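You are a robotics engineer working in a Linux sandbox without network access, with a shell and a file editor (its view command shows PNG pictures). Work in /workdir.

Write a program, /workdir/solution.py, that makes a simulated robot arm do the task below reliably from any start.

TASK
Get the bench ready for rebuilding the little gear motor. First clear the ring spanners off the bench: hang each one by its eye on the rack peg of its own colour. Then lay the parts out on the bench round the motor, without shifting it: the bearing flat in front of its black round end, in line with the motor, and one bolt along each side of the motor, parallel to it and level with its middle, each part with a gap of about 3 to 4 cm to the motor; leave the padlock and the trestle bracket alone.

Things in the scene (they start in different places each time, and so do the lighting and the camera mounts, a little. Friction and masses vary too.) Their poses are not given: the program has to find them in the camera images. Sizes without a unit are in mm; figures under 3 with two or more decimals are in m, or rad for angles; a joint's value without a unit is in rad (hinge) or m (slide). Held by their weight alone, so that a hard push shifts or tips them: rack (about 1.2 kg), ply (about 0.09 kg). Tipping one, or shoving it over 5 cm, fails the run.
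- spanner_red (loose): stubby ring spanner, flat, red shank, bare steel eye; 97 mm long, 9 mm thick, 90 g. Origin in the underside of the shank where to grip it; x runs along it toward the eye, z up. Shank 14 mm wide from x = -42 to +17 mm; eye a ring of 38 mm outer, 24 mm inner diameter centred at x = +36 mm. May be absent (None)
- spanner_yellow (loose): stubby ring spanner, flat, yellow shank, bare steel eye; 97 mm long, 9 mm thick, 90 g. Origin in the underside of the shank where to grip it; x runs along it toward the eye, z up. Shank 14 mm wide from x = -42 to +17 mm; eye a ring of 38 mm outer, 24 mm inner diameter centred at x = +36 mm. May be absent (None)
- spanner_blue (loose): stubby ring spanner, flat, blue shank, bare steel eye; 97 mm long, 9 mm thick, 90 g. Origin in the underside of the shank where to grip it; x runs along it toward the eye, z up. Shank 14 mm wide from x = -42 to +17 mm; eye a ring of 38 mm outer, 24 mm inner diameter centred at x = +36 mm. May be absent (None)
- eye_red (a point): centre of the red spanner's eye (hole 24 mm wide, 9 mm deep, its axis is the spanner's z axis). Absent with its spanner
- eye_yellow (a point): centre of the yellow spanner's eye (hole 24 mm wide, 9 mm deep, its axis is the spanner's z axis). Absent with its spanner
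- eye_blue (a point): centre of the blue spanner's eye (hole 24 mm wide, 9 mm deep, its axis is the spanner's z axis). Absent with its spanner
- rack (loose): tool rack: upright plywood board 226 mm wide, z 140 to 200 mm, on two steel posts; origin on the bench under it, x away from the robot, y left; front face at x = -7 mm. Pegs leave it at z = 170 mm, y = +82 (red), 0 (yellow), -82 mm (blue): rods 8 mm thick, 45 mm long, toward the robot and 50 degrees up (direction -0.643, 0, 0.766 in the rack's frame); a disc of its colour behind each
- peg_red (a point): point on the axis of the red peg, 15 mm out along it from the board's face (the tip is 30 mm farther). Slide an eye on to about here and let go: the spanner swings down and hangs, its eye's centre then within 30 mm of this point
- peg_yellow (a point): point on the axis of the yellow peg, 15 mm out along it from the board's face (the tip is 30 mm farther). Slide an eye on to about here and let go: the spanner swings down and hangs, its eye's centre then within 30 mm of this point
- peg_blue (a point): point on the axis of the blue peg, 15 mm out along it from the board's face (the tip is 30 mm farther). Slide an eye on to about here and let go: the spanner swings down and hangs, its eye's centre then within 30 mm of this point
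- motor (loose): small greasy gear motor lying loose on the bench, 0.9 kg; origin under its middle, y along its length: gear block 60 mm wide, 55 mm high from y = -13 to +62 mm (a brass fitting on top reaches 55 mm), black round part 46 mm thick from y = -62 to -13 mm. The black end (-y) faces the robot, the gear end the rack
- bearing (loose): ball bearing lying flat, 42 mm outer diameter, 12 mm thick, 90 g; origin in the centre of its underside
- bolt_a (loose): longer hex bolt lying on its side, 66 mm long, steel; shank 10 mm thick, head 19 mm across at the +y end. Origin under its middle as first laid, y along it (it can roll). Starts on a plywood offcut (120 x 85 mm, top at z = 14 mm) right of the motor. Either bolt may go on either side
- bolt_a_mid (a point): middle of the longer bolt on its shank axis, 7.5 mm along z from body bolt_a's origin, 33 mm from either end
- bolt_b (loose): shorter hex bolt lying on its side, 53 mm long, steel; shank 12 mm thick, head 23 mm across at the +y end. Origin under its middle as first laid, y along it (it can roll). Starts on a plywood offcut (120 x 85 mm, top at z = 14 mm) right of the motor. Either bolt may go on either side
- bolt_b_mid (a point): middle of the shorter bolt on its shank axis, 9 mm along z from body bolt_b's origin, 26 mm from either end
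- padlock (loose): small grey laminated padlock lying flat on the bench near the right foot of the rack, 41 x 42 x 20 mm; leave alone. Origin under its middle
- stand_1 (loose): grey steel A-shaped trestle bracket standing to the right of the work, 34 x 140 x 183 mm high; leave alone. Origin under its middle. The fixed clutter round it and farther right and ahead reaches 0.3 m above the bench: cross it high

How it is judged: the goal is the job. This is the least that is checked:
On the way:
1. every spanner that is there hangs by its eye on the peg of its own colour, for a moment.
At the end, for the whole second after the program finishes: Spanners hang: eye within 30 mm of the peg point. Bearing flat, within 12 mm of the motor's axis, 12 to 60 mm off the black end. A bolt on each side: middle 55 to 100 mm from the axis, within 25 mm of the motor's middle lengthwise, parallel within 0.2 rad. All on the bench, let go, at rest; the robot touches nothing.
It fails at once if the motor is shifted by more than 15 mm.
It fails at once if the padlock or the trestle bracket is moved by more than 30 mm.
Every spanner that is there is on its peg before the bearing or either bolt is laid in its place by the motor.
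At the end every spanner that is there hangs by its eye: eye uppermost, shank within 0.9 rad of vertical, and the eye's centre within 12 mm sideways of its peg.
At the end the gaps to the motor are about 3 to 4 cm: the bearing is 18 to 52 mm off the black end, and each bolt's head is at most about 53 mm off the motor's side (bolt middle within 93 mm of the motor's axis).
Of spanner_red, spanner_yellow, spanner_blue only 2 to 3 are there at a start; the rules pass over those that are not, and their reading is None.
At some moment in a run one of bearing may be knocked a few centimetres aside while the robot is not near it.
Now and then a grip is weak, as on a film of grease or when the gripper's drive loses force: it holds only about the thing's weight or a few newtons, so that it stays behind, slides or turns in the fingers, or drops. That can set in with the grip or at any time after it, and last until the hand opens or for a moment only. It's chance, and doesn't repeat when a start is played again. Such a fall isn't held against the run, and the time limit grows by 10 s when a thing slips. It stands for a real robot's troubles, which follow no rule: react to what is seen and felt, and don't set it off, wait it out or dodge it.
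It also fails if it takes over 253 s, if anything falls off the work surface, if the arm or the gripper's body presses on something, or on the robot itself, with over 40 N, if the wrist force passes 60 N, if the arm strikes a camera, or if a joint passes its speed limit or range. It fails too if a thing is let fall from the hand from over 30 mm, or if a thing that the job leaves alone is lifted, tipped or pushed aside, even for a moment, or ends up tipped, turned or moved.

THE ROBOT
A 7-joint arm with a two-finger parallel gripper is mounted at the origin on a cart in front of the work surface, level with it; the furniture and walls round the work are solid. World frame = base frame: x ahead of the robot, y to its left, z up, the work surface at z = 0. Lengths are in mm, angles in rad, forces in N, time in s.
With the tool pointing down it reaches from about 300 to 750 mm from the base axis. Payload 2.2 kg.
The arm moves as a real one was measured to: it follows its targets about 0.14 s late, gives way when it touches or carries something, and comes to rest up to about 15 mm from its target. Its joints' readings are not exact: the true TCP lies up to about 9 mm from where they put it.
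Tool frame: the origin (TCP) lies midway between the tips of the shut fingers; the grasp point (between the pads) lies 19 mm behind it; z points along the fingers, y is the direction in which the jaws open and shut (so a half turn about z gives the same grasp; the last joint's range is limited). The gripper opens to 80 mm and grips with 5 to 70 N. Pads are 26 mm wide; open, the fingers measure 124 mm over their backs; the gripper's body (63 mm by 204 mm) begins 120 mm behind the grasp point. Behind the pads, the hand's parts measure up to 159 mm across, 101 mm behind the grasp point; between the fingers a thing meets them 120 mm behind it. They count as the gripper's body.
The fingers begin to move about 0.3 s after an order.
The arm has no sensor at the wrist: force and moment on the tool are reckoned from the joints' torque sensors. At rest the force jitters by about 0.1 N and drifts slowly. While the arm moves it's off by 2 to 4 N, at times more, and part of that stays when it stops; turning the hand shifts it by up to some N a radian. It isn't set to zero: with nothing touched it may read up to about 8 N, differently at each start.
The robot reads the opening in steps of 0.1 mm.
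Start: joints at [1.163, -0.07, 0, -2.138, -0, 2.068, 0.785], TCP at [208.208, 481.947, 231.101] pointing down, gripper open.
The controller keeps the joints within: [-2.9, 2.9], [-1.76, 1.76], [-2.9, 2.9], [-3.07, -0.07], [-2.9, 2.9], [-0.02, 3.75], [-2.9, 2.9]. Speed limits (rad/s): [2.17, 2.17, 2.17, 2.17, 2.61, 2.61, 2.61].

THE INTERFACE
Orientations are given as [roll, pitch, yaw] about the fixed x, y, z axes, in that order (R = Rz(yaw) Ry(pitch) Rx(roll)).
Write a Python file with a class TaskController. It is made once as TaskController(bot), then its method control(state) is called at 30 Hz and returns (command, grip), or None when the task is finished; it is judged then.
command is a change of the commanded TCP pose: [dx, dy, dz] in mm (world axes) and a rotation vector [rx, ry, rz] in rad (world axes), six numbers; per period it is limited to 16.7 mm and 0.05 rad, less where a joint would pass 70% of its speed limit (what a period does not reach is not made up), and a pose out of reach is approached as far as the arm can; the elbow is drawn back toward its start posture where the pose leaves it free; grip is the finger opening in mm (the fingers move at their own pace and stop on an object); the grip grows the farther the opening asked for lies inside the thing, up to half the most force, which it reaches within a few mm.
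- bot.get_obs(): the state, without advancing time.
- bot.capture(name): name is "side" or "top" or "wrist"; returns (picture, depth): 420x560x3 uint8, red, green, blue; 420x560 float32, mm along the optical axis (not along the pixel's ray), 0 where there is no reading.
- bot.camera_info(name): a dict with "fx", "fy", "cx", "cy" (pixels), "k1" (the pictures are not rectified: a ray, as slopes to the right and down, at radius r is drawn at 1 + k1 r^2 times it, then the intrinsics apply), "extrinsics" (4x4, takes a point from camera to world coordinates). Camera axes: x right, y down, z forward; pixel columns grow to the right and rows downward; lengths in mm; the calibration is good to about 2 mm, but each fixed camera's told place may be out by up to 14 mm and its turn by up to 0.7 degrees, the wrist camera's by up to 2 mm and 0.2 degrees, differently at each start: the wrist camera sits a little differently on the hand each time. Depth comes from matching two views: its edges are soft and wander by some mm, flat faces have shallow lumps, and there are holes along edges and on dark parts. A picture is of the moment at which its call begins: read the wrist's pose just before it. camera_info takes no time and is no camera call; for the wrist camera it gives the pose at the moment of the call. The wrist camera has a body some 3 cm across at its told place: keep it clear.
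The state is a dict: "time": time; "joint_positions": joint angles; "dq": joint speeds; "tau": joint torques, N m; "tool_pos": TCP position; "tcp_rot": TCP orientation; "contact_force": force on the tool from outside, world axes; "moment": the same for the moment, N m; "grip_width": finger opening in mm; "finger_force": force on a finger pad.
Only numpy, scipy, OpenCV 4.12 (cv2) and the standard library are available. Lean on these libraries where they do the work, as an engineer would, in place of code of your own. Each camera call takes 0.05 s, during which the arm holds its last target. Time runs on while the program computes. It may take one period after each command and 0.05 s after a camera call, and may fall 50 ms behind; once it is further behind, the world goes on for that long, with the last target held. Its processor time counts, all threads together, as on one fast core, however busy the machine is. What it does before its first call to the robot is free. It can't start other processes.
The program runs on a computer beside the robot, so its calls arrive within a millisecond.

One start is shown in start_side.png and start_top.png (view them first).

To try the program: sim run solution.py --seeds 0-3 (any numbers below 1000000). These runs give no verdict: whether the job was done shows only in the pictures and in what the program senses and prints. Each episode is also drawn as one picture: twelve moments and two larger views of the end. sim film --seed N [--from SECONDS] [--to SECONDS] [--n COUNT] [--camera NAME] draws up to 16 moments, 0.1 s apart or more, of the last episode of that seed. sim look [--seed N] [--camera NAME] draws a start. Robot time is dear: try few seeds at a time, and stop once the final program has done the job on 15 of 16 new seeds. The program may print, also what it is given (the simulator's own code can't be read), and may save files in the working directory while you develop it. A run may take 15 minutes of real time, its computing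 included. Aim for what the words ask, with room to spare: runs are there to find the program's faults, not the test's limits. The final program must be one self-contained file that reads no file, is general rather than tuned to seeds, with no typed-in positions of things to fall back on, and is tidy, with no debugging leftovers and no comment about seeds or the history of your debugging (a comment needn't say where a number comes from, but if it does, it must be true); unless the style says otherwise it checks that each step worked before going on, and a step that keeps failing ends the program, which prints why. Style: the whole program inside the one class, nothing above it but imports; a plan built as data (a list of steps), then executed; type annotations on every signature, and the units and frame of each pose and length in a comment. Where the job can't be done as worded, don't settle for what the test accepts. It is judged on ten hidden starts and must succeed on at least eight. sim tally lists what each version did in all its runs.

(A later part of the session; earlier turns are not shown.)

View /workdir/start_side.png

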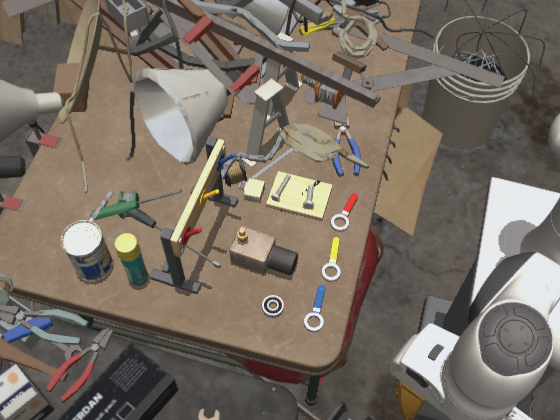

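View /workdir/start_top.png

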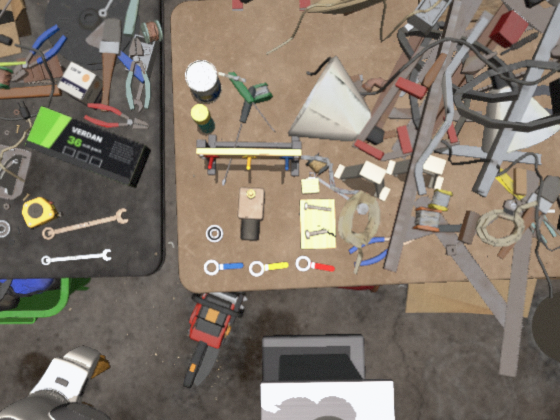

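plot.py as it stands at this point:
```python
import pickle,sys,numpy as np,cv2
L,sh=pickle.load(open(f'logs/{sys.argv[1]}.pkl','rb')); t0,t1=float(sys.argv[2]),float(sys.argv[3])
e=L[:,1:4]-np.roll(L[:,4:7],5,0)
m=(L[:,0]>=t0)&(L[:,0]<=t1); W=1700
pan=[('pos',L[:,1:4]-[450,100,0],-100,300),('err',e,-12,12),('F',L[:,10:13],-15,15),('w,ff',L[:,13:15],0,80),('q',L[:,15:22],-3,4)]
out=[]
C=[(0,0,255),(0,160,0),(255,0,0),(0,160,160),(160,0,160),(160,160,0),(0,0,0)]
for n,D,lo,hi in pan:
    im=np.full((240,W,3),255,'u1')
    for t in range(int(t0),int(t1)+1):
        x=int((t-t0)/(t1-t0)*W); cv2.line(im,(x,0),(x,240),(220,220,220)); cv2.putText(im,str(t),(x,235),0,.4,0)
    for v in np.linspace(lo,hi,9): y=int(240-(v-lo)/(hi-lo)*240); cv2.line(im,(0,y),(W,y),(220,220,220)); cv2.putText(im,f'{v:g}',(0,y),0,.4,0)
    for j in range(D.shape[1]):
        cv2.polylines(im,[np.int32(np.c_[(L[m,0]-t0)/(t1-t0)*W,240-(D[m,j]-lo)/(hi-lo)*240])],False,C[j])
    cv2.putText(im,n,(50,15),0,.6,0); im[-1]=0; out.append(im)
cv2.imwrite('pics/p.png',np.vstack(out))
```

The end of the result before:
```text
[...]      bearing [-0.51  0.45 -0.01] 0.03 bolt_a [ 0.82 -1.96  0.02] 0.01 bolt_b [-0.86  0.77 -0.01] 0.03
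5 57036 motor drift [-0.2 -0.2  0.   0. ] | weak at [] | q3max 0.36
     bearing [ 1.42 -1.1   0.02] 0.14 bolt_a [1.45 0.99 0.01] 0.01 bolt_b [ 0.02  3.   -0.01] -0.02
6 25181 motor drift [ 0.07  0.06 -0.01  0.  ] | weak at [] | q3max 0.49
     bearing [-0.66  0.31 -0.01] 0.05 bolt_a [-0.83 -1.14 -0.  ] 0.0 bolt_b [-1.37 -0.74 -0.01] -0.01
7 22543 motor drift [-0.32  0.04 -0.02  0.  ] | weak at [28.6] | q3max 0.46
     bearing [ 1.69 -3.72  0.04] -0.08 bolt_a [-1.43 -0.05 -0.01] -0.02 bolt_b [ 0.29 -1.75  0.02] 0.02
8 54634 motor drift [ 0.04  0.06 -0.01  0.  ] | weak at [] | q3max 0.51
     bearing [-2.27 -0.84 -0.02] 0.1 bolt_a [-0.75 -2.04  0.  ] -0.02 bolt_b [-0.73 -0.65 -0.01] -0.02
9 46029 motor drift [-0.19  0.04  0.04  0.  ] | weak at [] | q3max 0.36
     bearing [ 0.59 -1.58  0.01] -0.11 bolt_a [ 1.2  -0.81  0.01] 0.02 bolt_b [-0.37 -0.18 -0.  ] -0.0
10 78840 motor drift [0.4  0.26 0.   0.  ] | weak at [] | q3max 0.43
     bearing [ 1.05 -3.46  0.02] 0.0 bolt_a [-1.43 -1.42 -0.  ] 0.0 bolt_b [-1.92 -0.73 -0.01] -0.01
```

```bash
cd /workdir; grep drawn out.txt; cp $(grep 'seed 7 drawn' out.txt | sed 's/.*: //') pics/a.png; python3 plot.py 66585 26 32; cp pics/p.png pics/p1.png; sim film --seed 6 --from 17.5 --to 21 --n 16 --camera wrist
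```

View /workdir/pics/a.png

```text
seed 1 drawn, picture: /workdir/pics/film_35_1.png
seed 4 drawn, picture: /workdir/pics/film_35_4.png
seed 5 drawn, picture: /workdir/pics/film_35_5.png
seed 6 drawn, picture: /workdir/pics/film_35_6.png
seed 7 drawn, picture: /workdir/pics/film_35_7.png
seed 8 drawn, picture: /workdir/pics/film_35_8.png
seed 9 drawn, picture: /workdir/pics/film_35_9.png
seed 10 drawn, picture: /workdir/pics/film_35_10.png
picture: /workdir/pics/part_1_6.png
```

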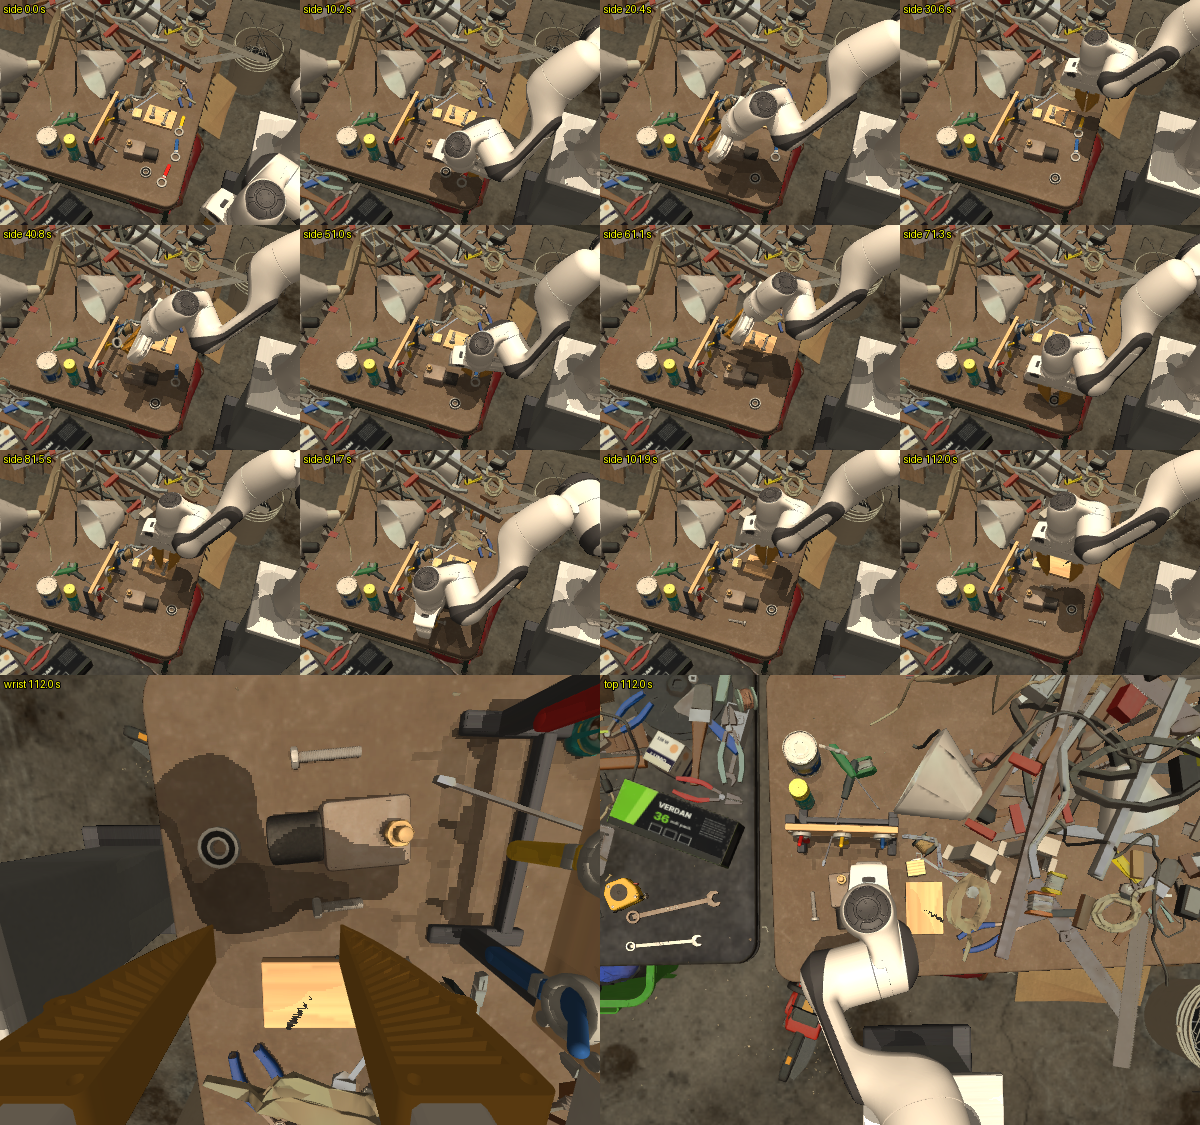

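View /workdir/pics/part_1_6.png

```bash
cd /workdir; sed -n 110,420p solution.py; sim tally
```

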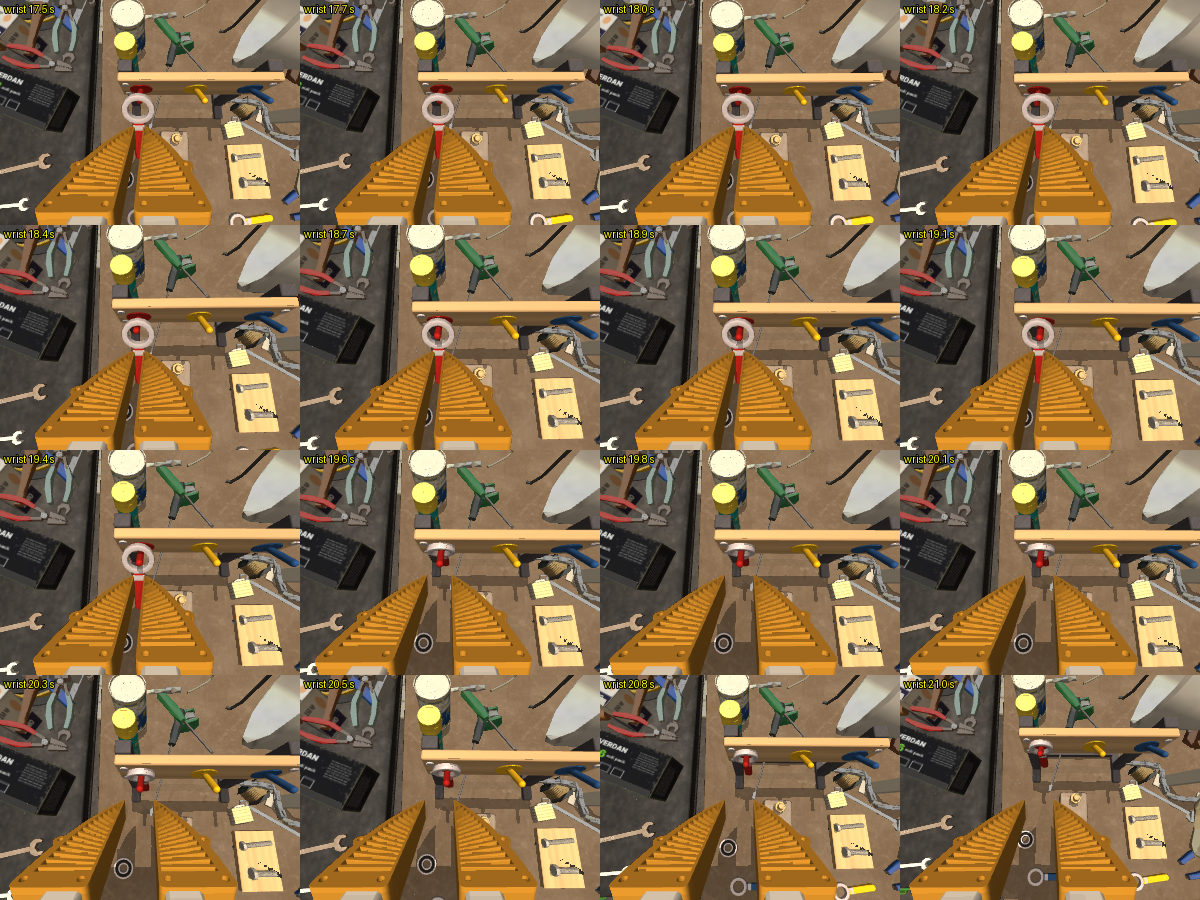

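```text
    LAG = 5                                         # periods by which the arm follows its target
    GAIN = 0.065                                    # share of the tracking error made up per period
    STICTION = np.array([4, 5.5, 2, 6, 10, 4.5, 12]) / 1000  # rad by which friction holds each joint back
    LEAD = 2.0                                      # how much faster than the joint its lead builds up
    # The arm's links as modified Denavit-Hartenberg rows: length (mm), twist (rad), offset (mm).
    LINKS = [(0, 0, 333), (0, -np.pi / 2, 0), (0, np.pi / 2, 316), (82.5, np.pi / 2, 0),
             (-82.5, -np.pi / 2, 384), (0, np.pi / 2, 0), (88, np.pi / 2, 0)]
    YAW_MIDDLE, YAW_RANGE = 0.785, 2.6              # rad; usable tool yaw, against the arm's bearing
    # Boxes round the hand behind the fingers: centre and half size, mm, tool frame.
    HAND = np.array([[0, 0, -130, 22, 80, 10], [0, 0, -180, 32, 102, 41],
                     [62, 15, -190, 36, 22, 22], [0, 0, -320, 55, 55, 100]], np.float32)
    # Tool poses (mm, rad, world frame) from which the camera covers the bench within reach.
    SURVEY = np.array([[530, 200, 250, np.pi / 2, 0, 0], [520, 20, 220, np.pi / 2, 0, 0]])
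    EMPTY = 1.5                                     # mm; fingers closer than this hold nothing
    FLEX = 13.0                                     # mm by which the opening may read under a held thing's width
    WEAK = 15.0                                     # N; a sound grip gives 35
    ATTEMPTS = 5                                    # per step

    def __init__(self, bot: Any) -> None:
        self.bot = bot
        self.state: dict[str, Any] = {}
        self.target = np.zeros(6)                   # tool pose asked for, mm and rad, world frame
        self.trail: deque[np.ndarray] = deque(maxlen=self.LAG)  # the latest such poses
        self.force = np.zeros(3)                    # N, smoothed force on the tool, world frame
        self.lead = np.zeros(7)                     # rad by which each joint's target is led
        self.opening = 80.0                         # mm, finger opening asked for
        self.held: TaskController.Grasp | None = None
        self.rays: np.ndarray | None = None         # each pixel's ray at unit depth, camera frame
        self.gains: np.ndarray | None = None        # red, green and blue gains that undo the light's tint
        self.camera_shift = 0.0                     # mm along the tool's y, from its told place
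        self.cloud = np.zeros((0, 3), np.float32)   # obstacle points, mm, world frame
        self.bench = np.zeros(3)                    # bench z = bench . (x, y, 1), mm, world frame
        self.spots: dict[str, np.ndarray] = {}      # where each thing was last seen
        self.first_spots: dict[str, np.ndarray] = {}  # and where it lay at the start
        self.offered: set[str] = set()              # spanners that may be on their pegs
        self.sides: dict[str, int] = {}             # each bolt's side of the motor: +1 left, -1 right
        self.patterns = {name: [self._pattern(*term) for term in terms]
                         for name, terms in self.LOOKS.items()}
        self.program = self._run()

    def control(self, state: dict[str, Any]) -> tuple[np.ndarray, float] | None:
        self.state = state
        self.force = 0.6 * self.force + 0.4 * np.asarray(state["contact_force"])
        command = next(self.program, None)
        return None if command is None else (command, self.opening)

    # ------------------------------------------------------------------ the plan

    def _run(self) -> Motion:
        roll, pitch, yaw = self.state["tcp_rot"]
        self.target = np.r_[self.state["tool_pos"], yaw, pitch, self._wrap(roll - np.pi)]
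        self.trail.append(self.target)
        try:
            yield from self._execute([("survey", "bench")])
            yield from self._execute(self._plan())
            print("Done: the spanners hang and the parts lie round the motor.")
        except self.StepError as error:
            print(f"Stopped: {error}")

    def _plan(self) -> list[tuple[str, str]]:
        """The job as (action, subject) steps. The bearing may lie where a bolt belongs."""
        near, far = sorted(("bolt_a", "bolt_b"), key=self._reach)
        self.sides = {near: 1, far: -1}
        return [*(("hang", colour) for colour in self.COLOURS if colour in self.spots),
                ("inspect_rack", "spanners"), ("measure", "motor"),
                ("lay", "bearing"), ("lay", near), ("lay", far),
                ("inspect_layout", "parts")]

    def _execute(self, plan: list[tuple[str, str]]) -> Motion:
        actions = {"survey": self._survey, "hang": self._hang, "measure": self._measure, "lay": self._lay,
                   "inspect_rack": self._inspect_rack, "inspect_layout": self._inspect_layout}
        for action, subject in plan:
            for attempt in range(1, self.ATTEMPTS + 1):
                try:
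                    if attempt > 1:
                        yield from self._recover()
                    yield from actions[action](subject)
                    break
                except self.StepError as error:
                    print(f"{self.state['time']:.1f} s, {action} {subject}, attempt {attempt}: {error}")
            else:
                yield from self._recover()
                raise self.StepError(f"'{action} {subject}' failed {self.ATTEMPTS} times")

    # ------------------------------------------------------------------ the steps

    def _survey(self, subject: str) -> Motion:
        """Find everything, and note where it lies."""
        self.spots = yield from self._search(tuple(self.LOOKS))
        missing = [name for name in self.LOOKS if name not in self.spots and name not in self.COLOURS]
        if sum(colour in self.spots for colour in self.COLOURS) < 2:
            missing.append("two spanners")
        if missing:
            raise self.StepError(f"not found on the {subject}: {', '.join(missing)}")
        self.first_spots = dict(self.spots)

    def _hang(self, colour: str) -> Motion:
        """Pick a spanner up, slide its eye over its peg, let go and see that it hangs."""
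        if colour in self.offered:
            yield from self._travel(self._rack_viewpoint(colour))
            yield from self._wait(0.3)
            if self._hangs(self._look(), colour):
                return
            self.offered.remove(colour)
        yield from self._pick(colour)
        if not self.held.plain:
            yield from self._put_back()
            yield from self._pick(colour)
        if not self.held.plain:
            raise self.StepError("no room for a hold that the spanner can be hung with")

        eye, slope = self._eye_in_hand(self._look())
        # The jaws centre the spanner, so what the eye seems off by is the camera's error.
        self.camera_shift = float(np.clip(self.camera_shift - eye[1], -2.5, 2.5))
        tip = self._on_rack(np.add(self.PEG_BASE[colour], self.PEG_LENGTH * self.PEG_AXIS))
        yield from self._travel(self._eye_pose(tip, 22, -36, eye, slope))
        yield from self._settle(2.0)
        view = self._look()
        eye, slope = self._eye_in_hand(view)
        tip = self._peg_tip(view, tip, colour)

        clear = self._eye_pose(tip, 16, -1, eye, slope)
        yield from self._move(clear, 120)
        yield from self._settle(1.0)
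        eye_now, _ = self._eye_in_hand(self._look())
        if np.linalg.norm(eye_now - eye) > 3:
            raise self.StepError("the spanner is moving in the fingers")
        self.offered.add(colour)
        yield from self._move(self._eye_pose(tip, -19, -3, eye_now, slope), 50, guard=7.0)
        yield from self._settle(1.5, 0.4)
        if not self._threaded(self._look(), tip):
            yield from self._move(clear, 80)
            raise self.StepError("the eye did not go over the peg")

        yield from self._release(36)
        yield from self._wait(0.3)
        yield from self._move(self._shifted(self.target, (-25, 0, -45)), 150)
        yield from self._move(self._rack_viewpoint(colour))
        yield from self._wait(0.3)
        if not self._hangs(self._look(), colour):
            raise self.StepError("the spanner does not hang on its peg")

    def _inspect_rack(self, subject: str) -> Motion:
        """See that the spanners all hang and none is left on the bench; hang any that is."""
        yield from self._travel(self._rack_viewpoint("yellow"))
        view = self._look()
        undone = [colour for colour in self.COLOURS if not self._hangs(view, colour)]
        left = yield from self._search(tuple(undone))
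        self.spots.update(left)
        self.first_spots = left | self.first_spots
        undone = [colour for colour in undone if colour in self.first_spots]
        yield from self._execute([("hang", colour) for colour in undone])

    def _measure(self, subject: str) -> Motion:
        """Take a close look at the motor, and at the bearing in case it has been knocked."""
        yield from self._view_layout(("bearing",))

    def _lay(self, name: str) -> Motion:
        """Lay a part in its place by the motor, and see that it lies there."""
        yield from self._pick(name)
        yield from self._put(self._place(name))
        yield from self._view_layout((name,))
        fault = self._fault(name)
        if fault:
            raise self.StepError(fault)

    def _inspect_layout(self, subject: str) -> Motion:
        """See the parts all in place at once; lay again any that has been disturbed."""
        parts = tuple(self.PART_RADIUS)
        for _ in range(self.ATTEMPTS):
            yield from self._view_layout(parts)
            faults = {name: fault for name in parts if (fault := self._fault(name))}
            if not faults:
                return
            print(f"{self.state['time']:.1f} s, laying again: {'; '.join(faults.values())}")
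            yield from self._execute([("lay", name) for name in faults])
        raise self.StepError(f"the {subject} do not stay in place")

    def _recover(self) -> Motion:
        """After a failed attempt: get the hand empty and clear of things."""
        self.target = np.r_[self.state["tool_pos"], self.target[3:]]
        yield from self._wait(0.4)
        if self.held:
            yield from self._put_back()
        elif self._spare([self.target], self.cloud) < 10:
            yield from self._move(self._shifted(self.target, (0, 0, -50)))

    # ------------------------------------------------------------------ picking and putting

    def _pick(self, name: str) -> Motion:
        """Find a thing, look at it from close by, grip it and lift it a little."""
        spot = self.spots.pop(name, None)
        if spot is not None:
            spot = yield from self._look_closely(name, spot)
        if spot is None:
            spot = (yield from self._search((name,))).get(name)
            if spot is None:
                raise self.StepError("it is nowhere to be seen")
            closer = yield from self._look_closely(name, spot)
            spot = spot if closer is None else closer
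        grasp = self._choose_grasp(name, spot)
        yield from self._travel(self._shifted(grasp.pose, (0, 0, -42)), grasp.opening)
        yield from self._lower(grasp.pose)
        if self.state["tool_pos"][2] > grasp.pose[2] + 4:
            raise self.StepError("the fingers landed on something")
        yield from self._grip(0.0)
        width = self.state["grip_width"]
        if not max(grasp.width - self.FLEX, self.EMPTY) < width < grasp.width + 10:
            yield from self._grip(grasp.opening)
            raise self.StepError(f"the fingers closed to {width:.1f} mm, not {grasp.width:.0f} mm")
        grasp.pose = np.r_[self.state["tool_pos"], grasp.pose[3:]]
        self.held = grasp
        self.cloud = self.cloud[self._load_distance(self.cloud, grasp.pose) > 5]
        yield from self._move(self._shifted(self.target, (0, 0, -28)), 100)
        yield from self._wait(0.2)
        if self.state["finger_force"] < self.WEAK:
            raise self.StepError(f"the grip is weak, only {self.state['finger_force']:.0f} N")

    def _look_closely(self, name: str, spot: np.ndarray) -> Generator[np.ndarray, None, np.ndarray | None]:
        """A thing's spot as seen from just above the `spot` expected; None if it is not about there."""
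        for _ in range(3):
            grasp = self._choose_grasp(name, spot, -30.0)
            upright = np.r_[grasp.pose[:4], min(grasp.pose[4], 0), 0]
            viewpoints = [self._shifted(pose, (-20, 0, -back)) for back in (75, 110, 160, 230)
                          for pose in (upright, grasp.pose)]
            roomy = (pose for pose in viewpoints if self._spare([pose], self.cloud, grasp.opening) > 5)
            yield from self._travel(next(roomy, viewpoints[-1]), grasp.opening)
            yield from self._wait(0.25)
            expected, spot = spot, self._find(self._look(), (name,), spot[:2], 130).get(name)
            if spot is None or np.linalg.norm(spot[:2] - expected[:2]) < 25:
                break
        return spot

    def _choose_grasp(self, name: str, spot: np.ndarray, least: float = -4.0) -> Grasp:
        """The plainest hold on a thing at `spot` that leaves the hand room, or else the roomiest
        with more than `least` mm to spare."""
        options = []
        for index, (x, width, turns, cost) in enumerate(self.HOLDS[self._kind(name)]):
            rolls = (0.0, 0.12, -0.12, 0.24, -0.24) if width < 20 else (0.0,)
            for turn, pitch, roll, slack in product(turns, (0.0, 0.25, -0.25, 0.5, -0.5, 0.75, -0.75),
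                                                    rolls, (18.0, 10.0)):
                opening = min(width + slack, 80.0)
                # A leaning hand is raised so that its lowest corner still clears the ground.
                lift = 1.2 + 13 * abs(np.sin(pitch)) + opening / 2 * abs(np.sin(roll))
                point = spot[:3] + [x * np.cos(spot[3]), x * np.sin(spot[3]), lift]
                yaw = self._usable_yaw(spot[3] + turn, point)
                if yaw is not None:
                    plain = index == 0 and turn == 0 and 0 <= pitch < 0.6
                    lean = self.HANG_LEAN if plain and name in self.COLOURS else 0.0
                    price = cost + 8 * abs(pitch - lean) + 8 * abs(roll) + 12 / slack + 0.3 * abs(yaw - np.pi / 2)
                    options.append((price, len(options), self.Grasp(
                        name, np.r_[point, yaw, pitch, roll], spot, width, opening, plain)))
        near = np.linalg.norm(self.cloud[:, :2] - spot[:2], axis=1) < 330
        cloud = self.cloud[near & (self.cloud[:, 2] > spot[2] + 5)]
        best, best_spare = None, least
        for _, _, grasp in sorted(options):
            poses = [self._shifted(grasp.pose, (0, 0, -back)) for back in (0, 12, 35, 70)]
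            spare = self._spare(poses, cloud, grasp.opening, best_spare)
            if spare > best_spare:
                best, best_spare = grasp, spare
            if spare >= 0:
                break
        if best is None:
            raise self.StepError("no room for the hand round it")
        return best

    def _put(self, spot: np.ndarray) -> Motion:
        """Set the held thing down at `spot`, either way round if it has no way round."""
        grasp = self.held
        turns = {"spanner": [0.0], "bearing": np.arange(12) * np.pi / 6}.get(self._kind(grasp.name), [0.0, np.pi])
        opening = min(grasp.width + 9, 80.0)
        options = []
        rolls = (0.0, 0.12, -0.12) if grasp.name.startswith("bolt") and grasp.width < 20 else (0.0,)
        for turn, roll in product(turns, rolls):
            angle = spot[3] + turn - grasp.spot[3]
            point = spot[:3] + Rotation.from_euler("z", angle).apply(grasp.pose[:3] - grasp.spot[:3])
            yaw = self._usable_yaw(grasp.pose[3] + angle, point)
            if yaw is not None:
                pose = np.r_[point[:2], point[2] + 8 * max(abs(roll) - abs(grasp.pose[5]), 0), yaw, grasp.pose[4], roll]
                spare = self._spare([pose, self._shifted(pose, (0, 0, -40))], self.cloud, opening)
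                options.append((abs(yaw - self.target[3]) + 8 * abs(roll - grasp.pose[5]) - min(spare, 15.0),
                                len(options), spare, pose))
        if not options:
            raise self.StepError("the wrist cannot turn it that way")
        _, _, spare, pose = min(options)
        if spare < -8:
            raise self.StepError("there is no room to put it down")
        yield from self._travel(pose + [0, 0, 32, 0, 0, 0])
        yield from self._lower(pose)
        yield from self._release(opening)
        self.spots[grasp.name] = spot
        yield from self._move(self._shifted(self.target, (0, 0, -70)), 150)

    def _put_back(self) -> Motion:
        """Lay the held thing down to grip it afresh: where it came from or, for a spanner that
        could not be held plainly there, on free bench near where it lay at the start."""
        first = self.first_spots[self.held.name]
        spots = [first + [dx, dy, 0, 0] for dx in (0, 15) for dy in (0, -25, 25, -50, 50, -100, 100)]
        if self.held.plain or self.held.name not in self.COLOURS:
            spots.insert(0, self.held.spot)
        x_from, x_to, _, _ = self.SIZES[self._kind(self.held.name)]
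        for spot in spots:
            local = Rotation.from_euler("z", -spot[3]).apply(self.cloud - spot[:3])
            inside = (local[:, 0] > x_from - 5) & (local[:, 0] < x_to + 5) & (np.abs(local[:, 1]) < 28)
            if np.count_nonzero(inside & (local[:, 2] > 5)) < 5:
                yield from self._put(spot)
                return
        yield from self._put(first)

    def _lower(self, pose: np.ndarray) -> Motion:
        """Go slowly down to a tool pose, or as far as the first touch."""
version 1, probe.py: 8 runs, on seeds 0-7; peak wrist force 0 N, highest fall 0 mm, largest shift of a thing to be left alone 0 mm
version 2, probe2.py: 1 runs, on seeds 0; peak wrist force 1 N, highest fall 0 mm, largest shift of a thing to be left alone 0 mm
version 3, probe4.py: 1 runs, on seeds 0; peak wrist force 15 N, highest fall 0 mm, largest shift of a thing to be left alone 0 mm
version 4, probe3.py: 8 runs, on seeds 1-8; peak wrist force 1 N, highest fall 0 mm, largest shift of a thing to be left alone 0 mm
version 5, dev.py: 1 runs, on seeds 0; peak wrist force 14 N, highest fall 4 mm, largest shift of a thing to be left alone 0 mm
version 6, trk.py: 1 runs, on seeds 1; peak wrist force 2 N, highest fall 0 mm, largest shift of a thing to be left alone 0 mm
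version 7, trk.py: 1 runs, on seeds 1; peak wrist force 2 N, highest fall 0 mm, largest shift of a thing to be left alone 0 mm
version 8, dev.py: 2 runs, on seeds 0-1; peak wrist force 6 N, highest fall 3 mm, largest shift of a thing to be left alone 27 mm
version 9, dev.py: 4 runs, on seeds 0-3; peak wrist force 9 N, highest fall 4 mm, largest shift of a thing to be left alone 0 mm
version 10, dev.py: 8 runs, on seeds 1,4-10; peak wrist force 6 N, highest fall 4 mm, largest shift of a thing to be left alone 0 mm
The program as it stands hasn't run.
```

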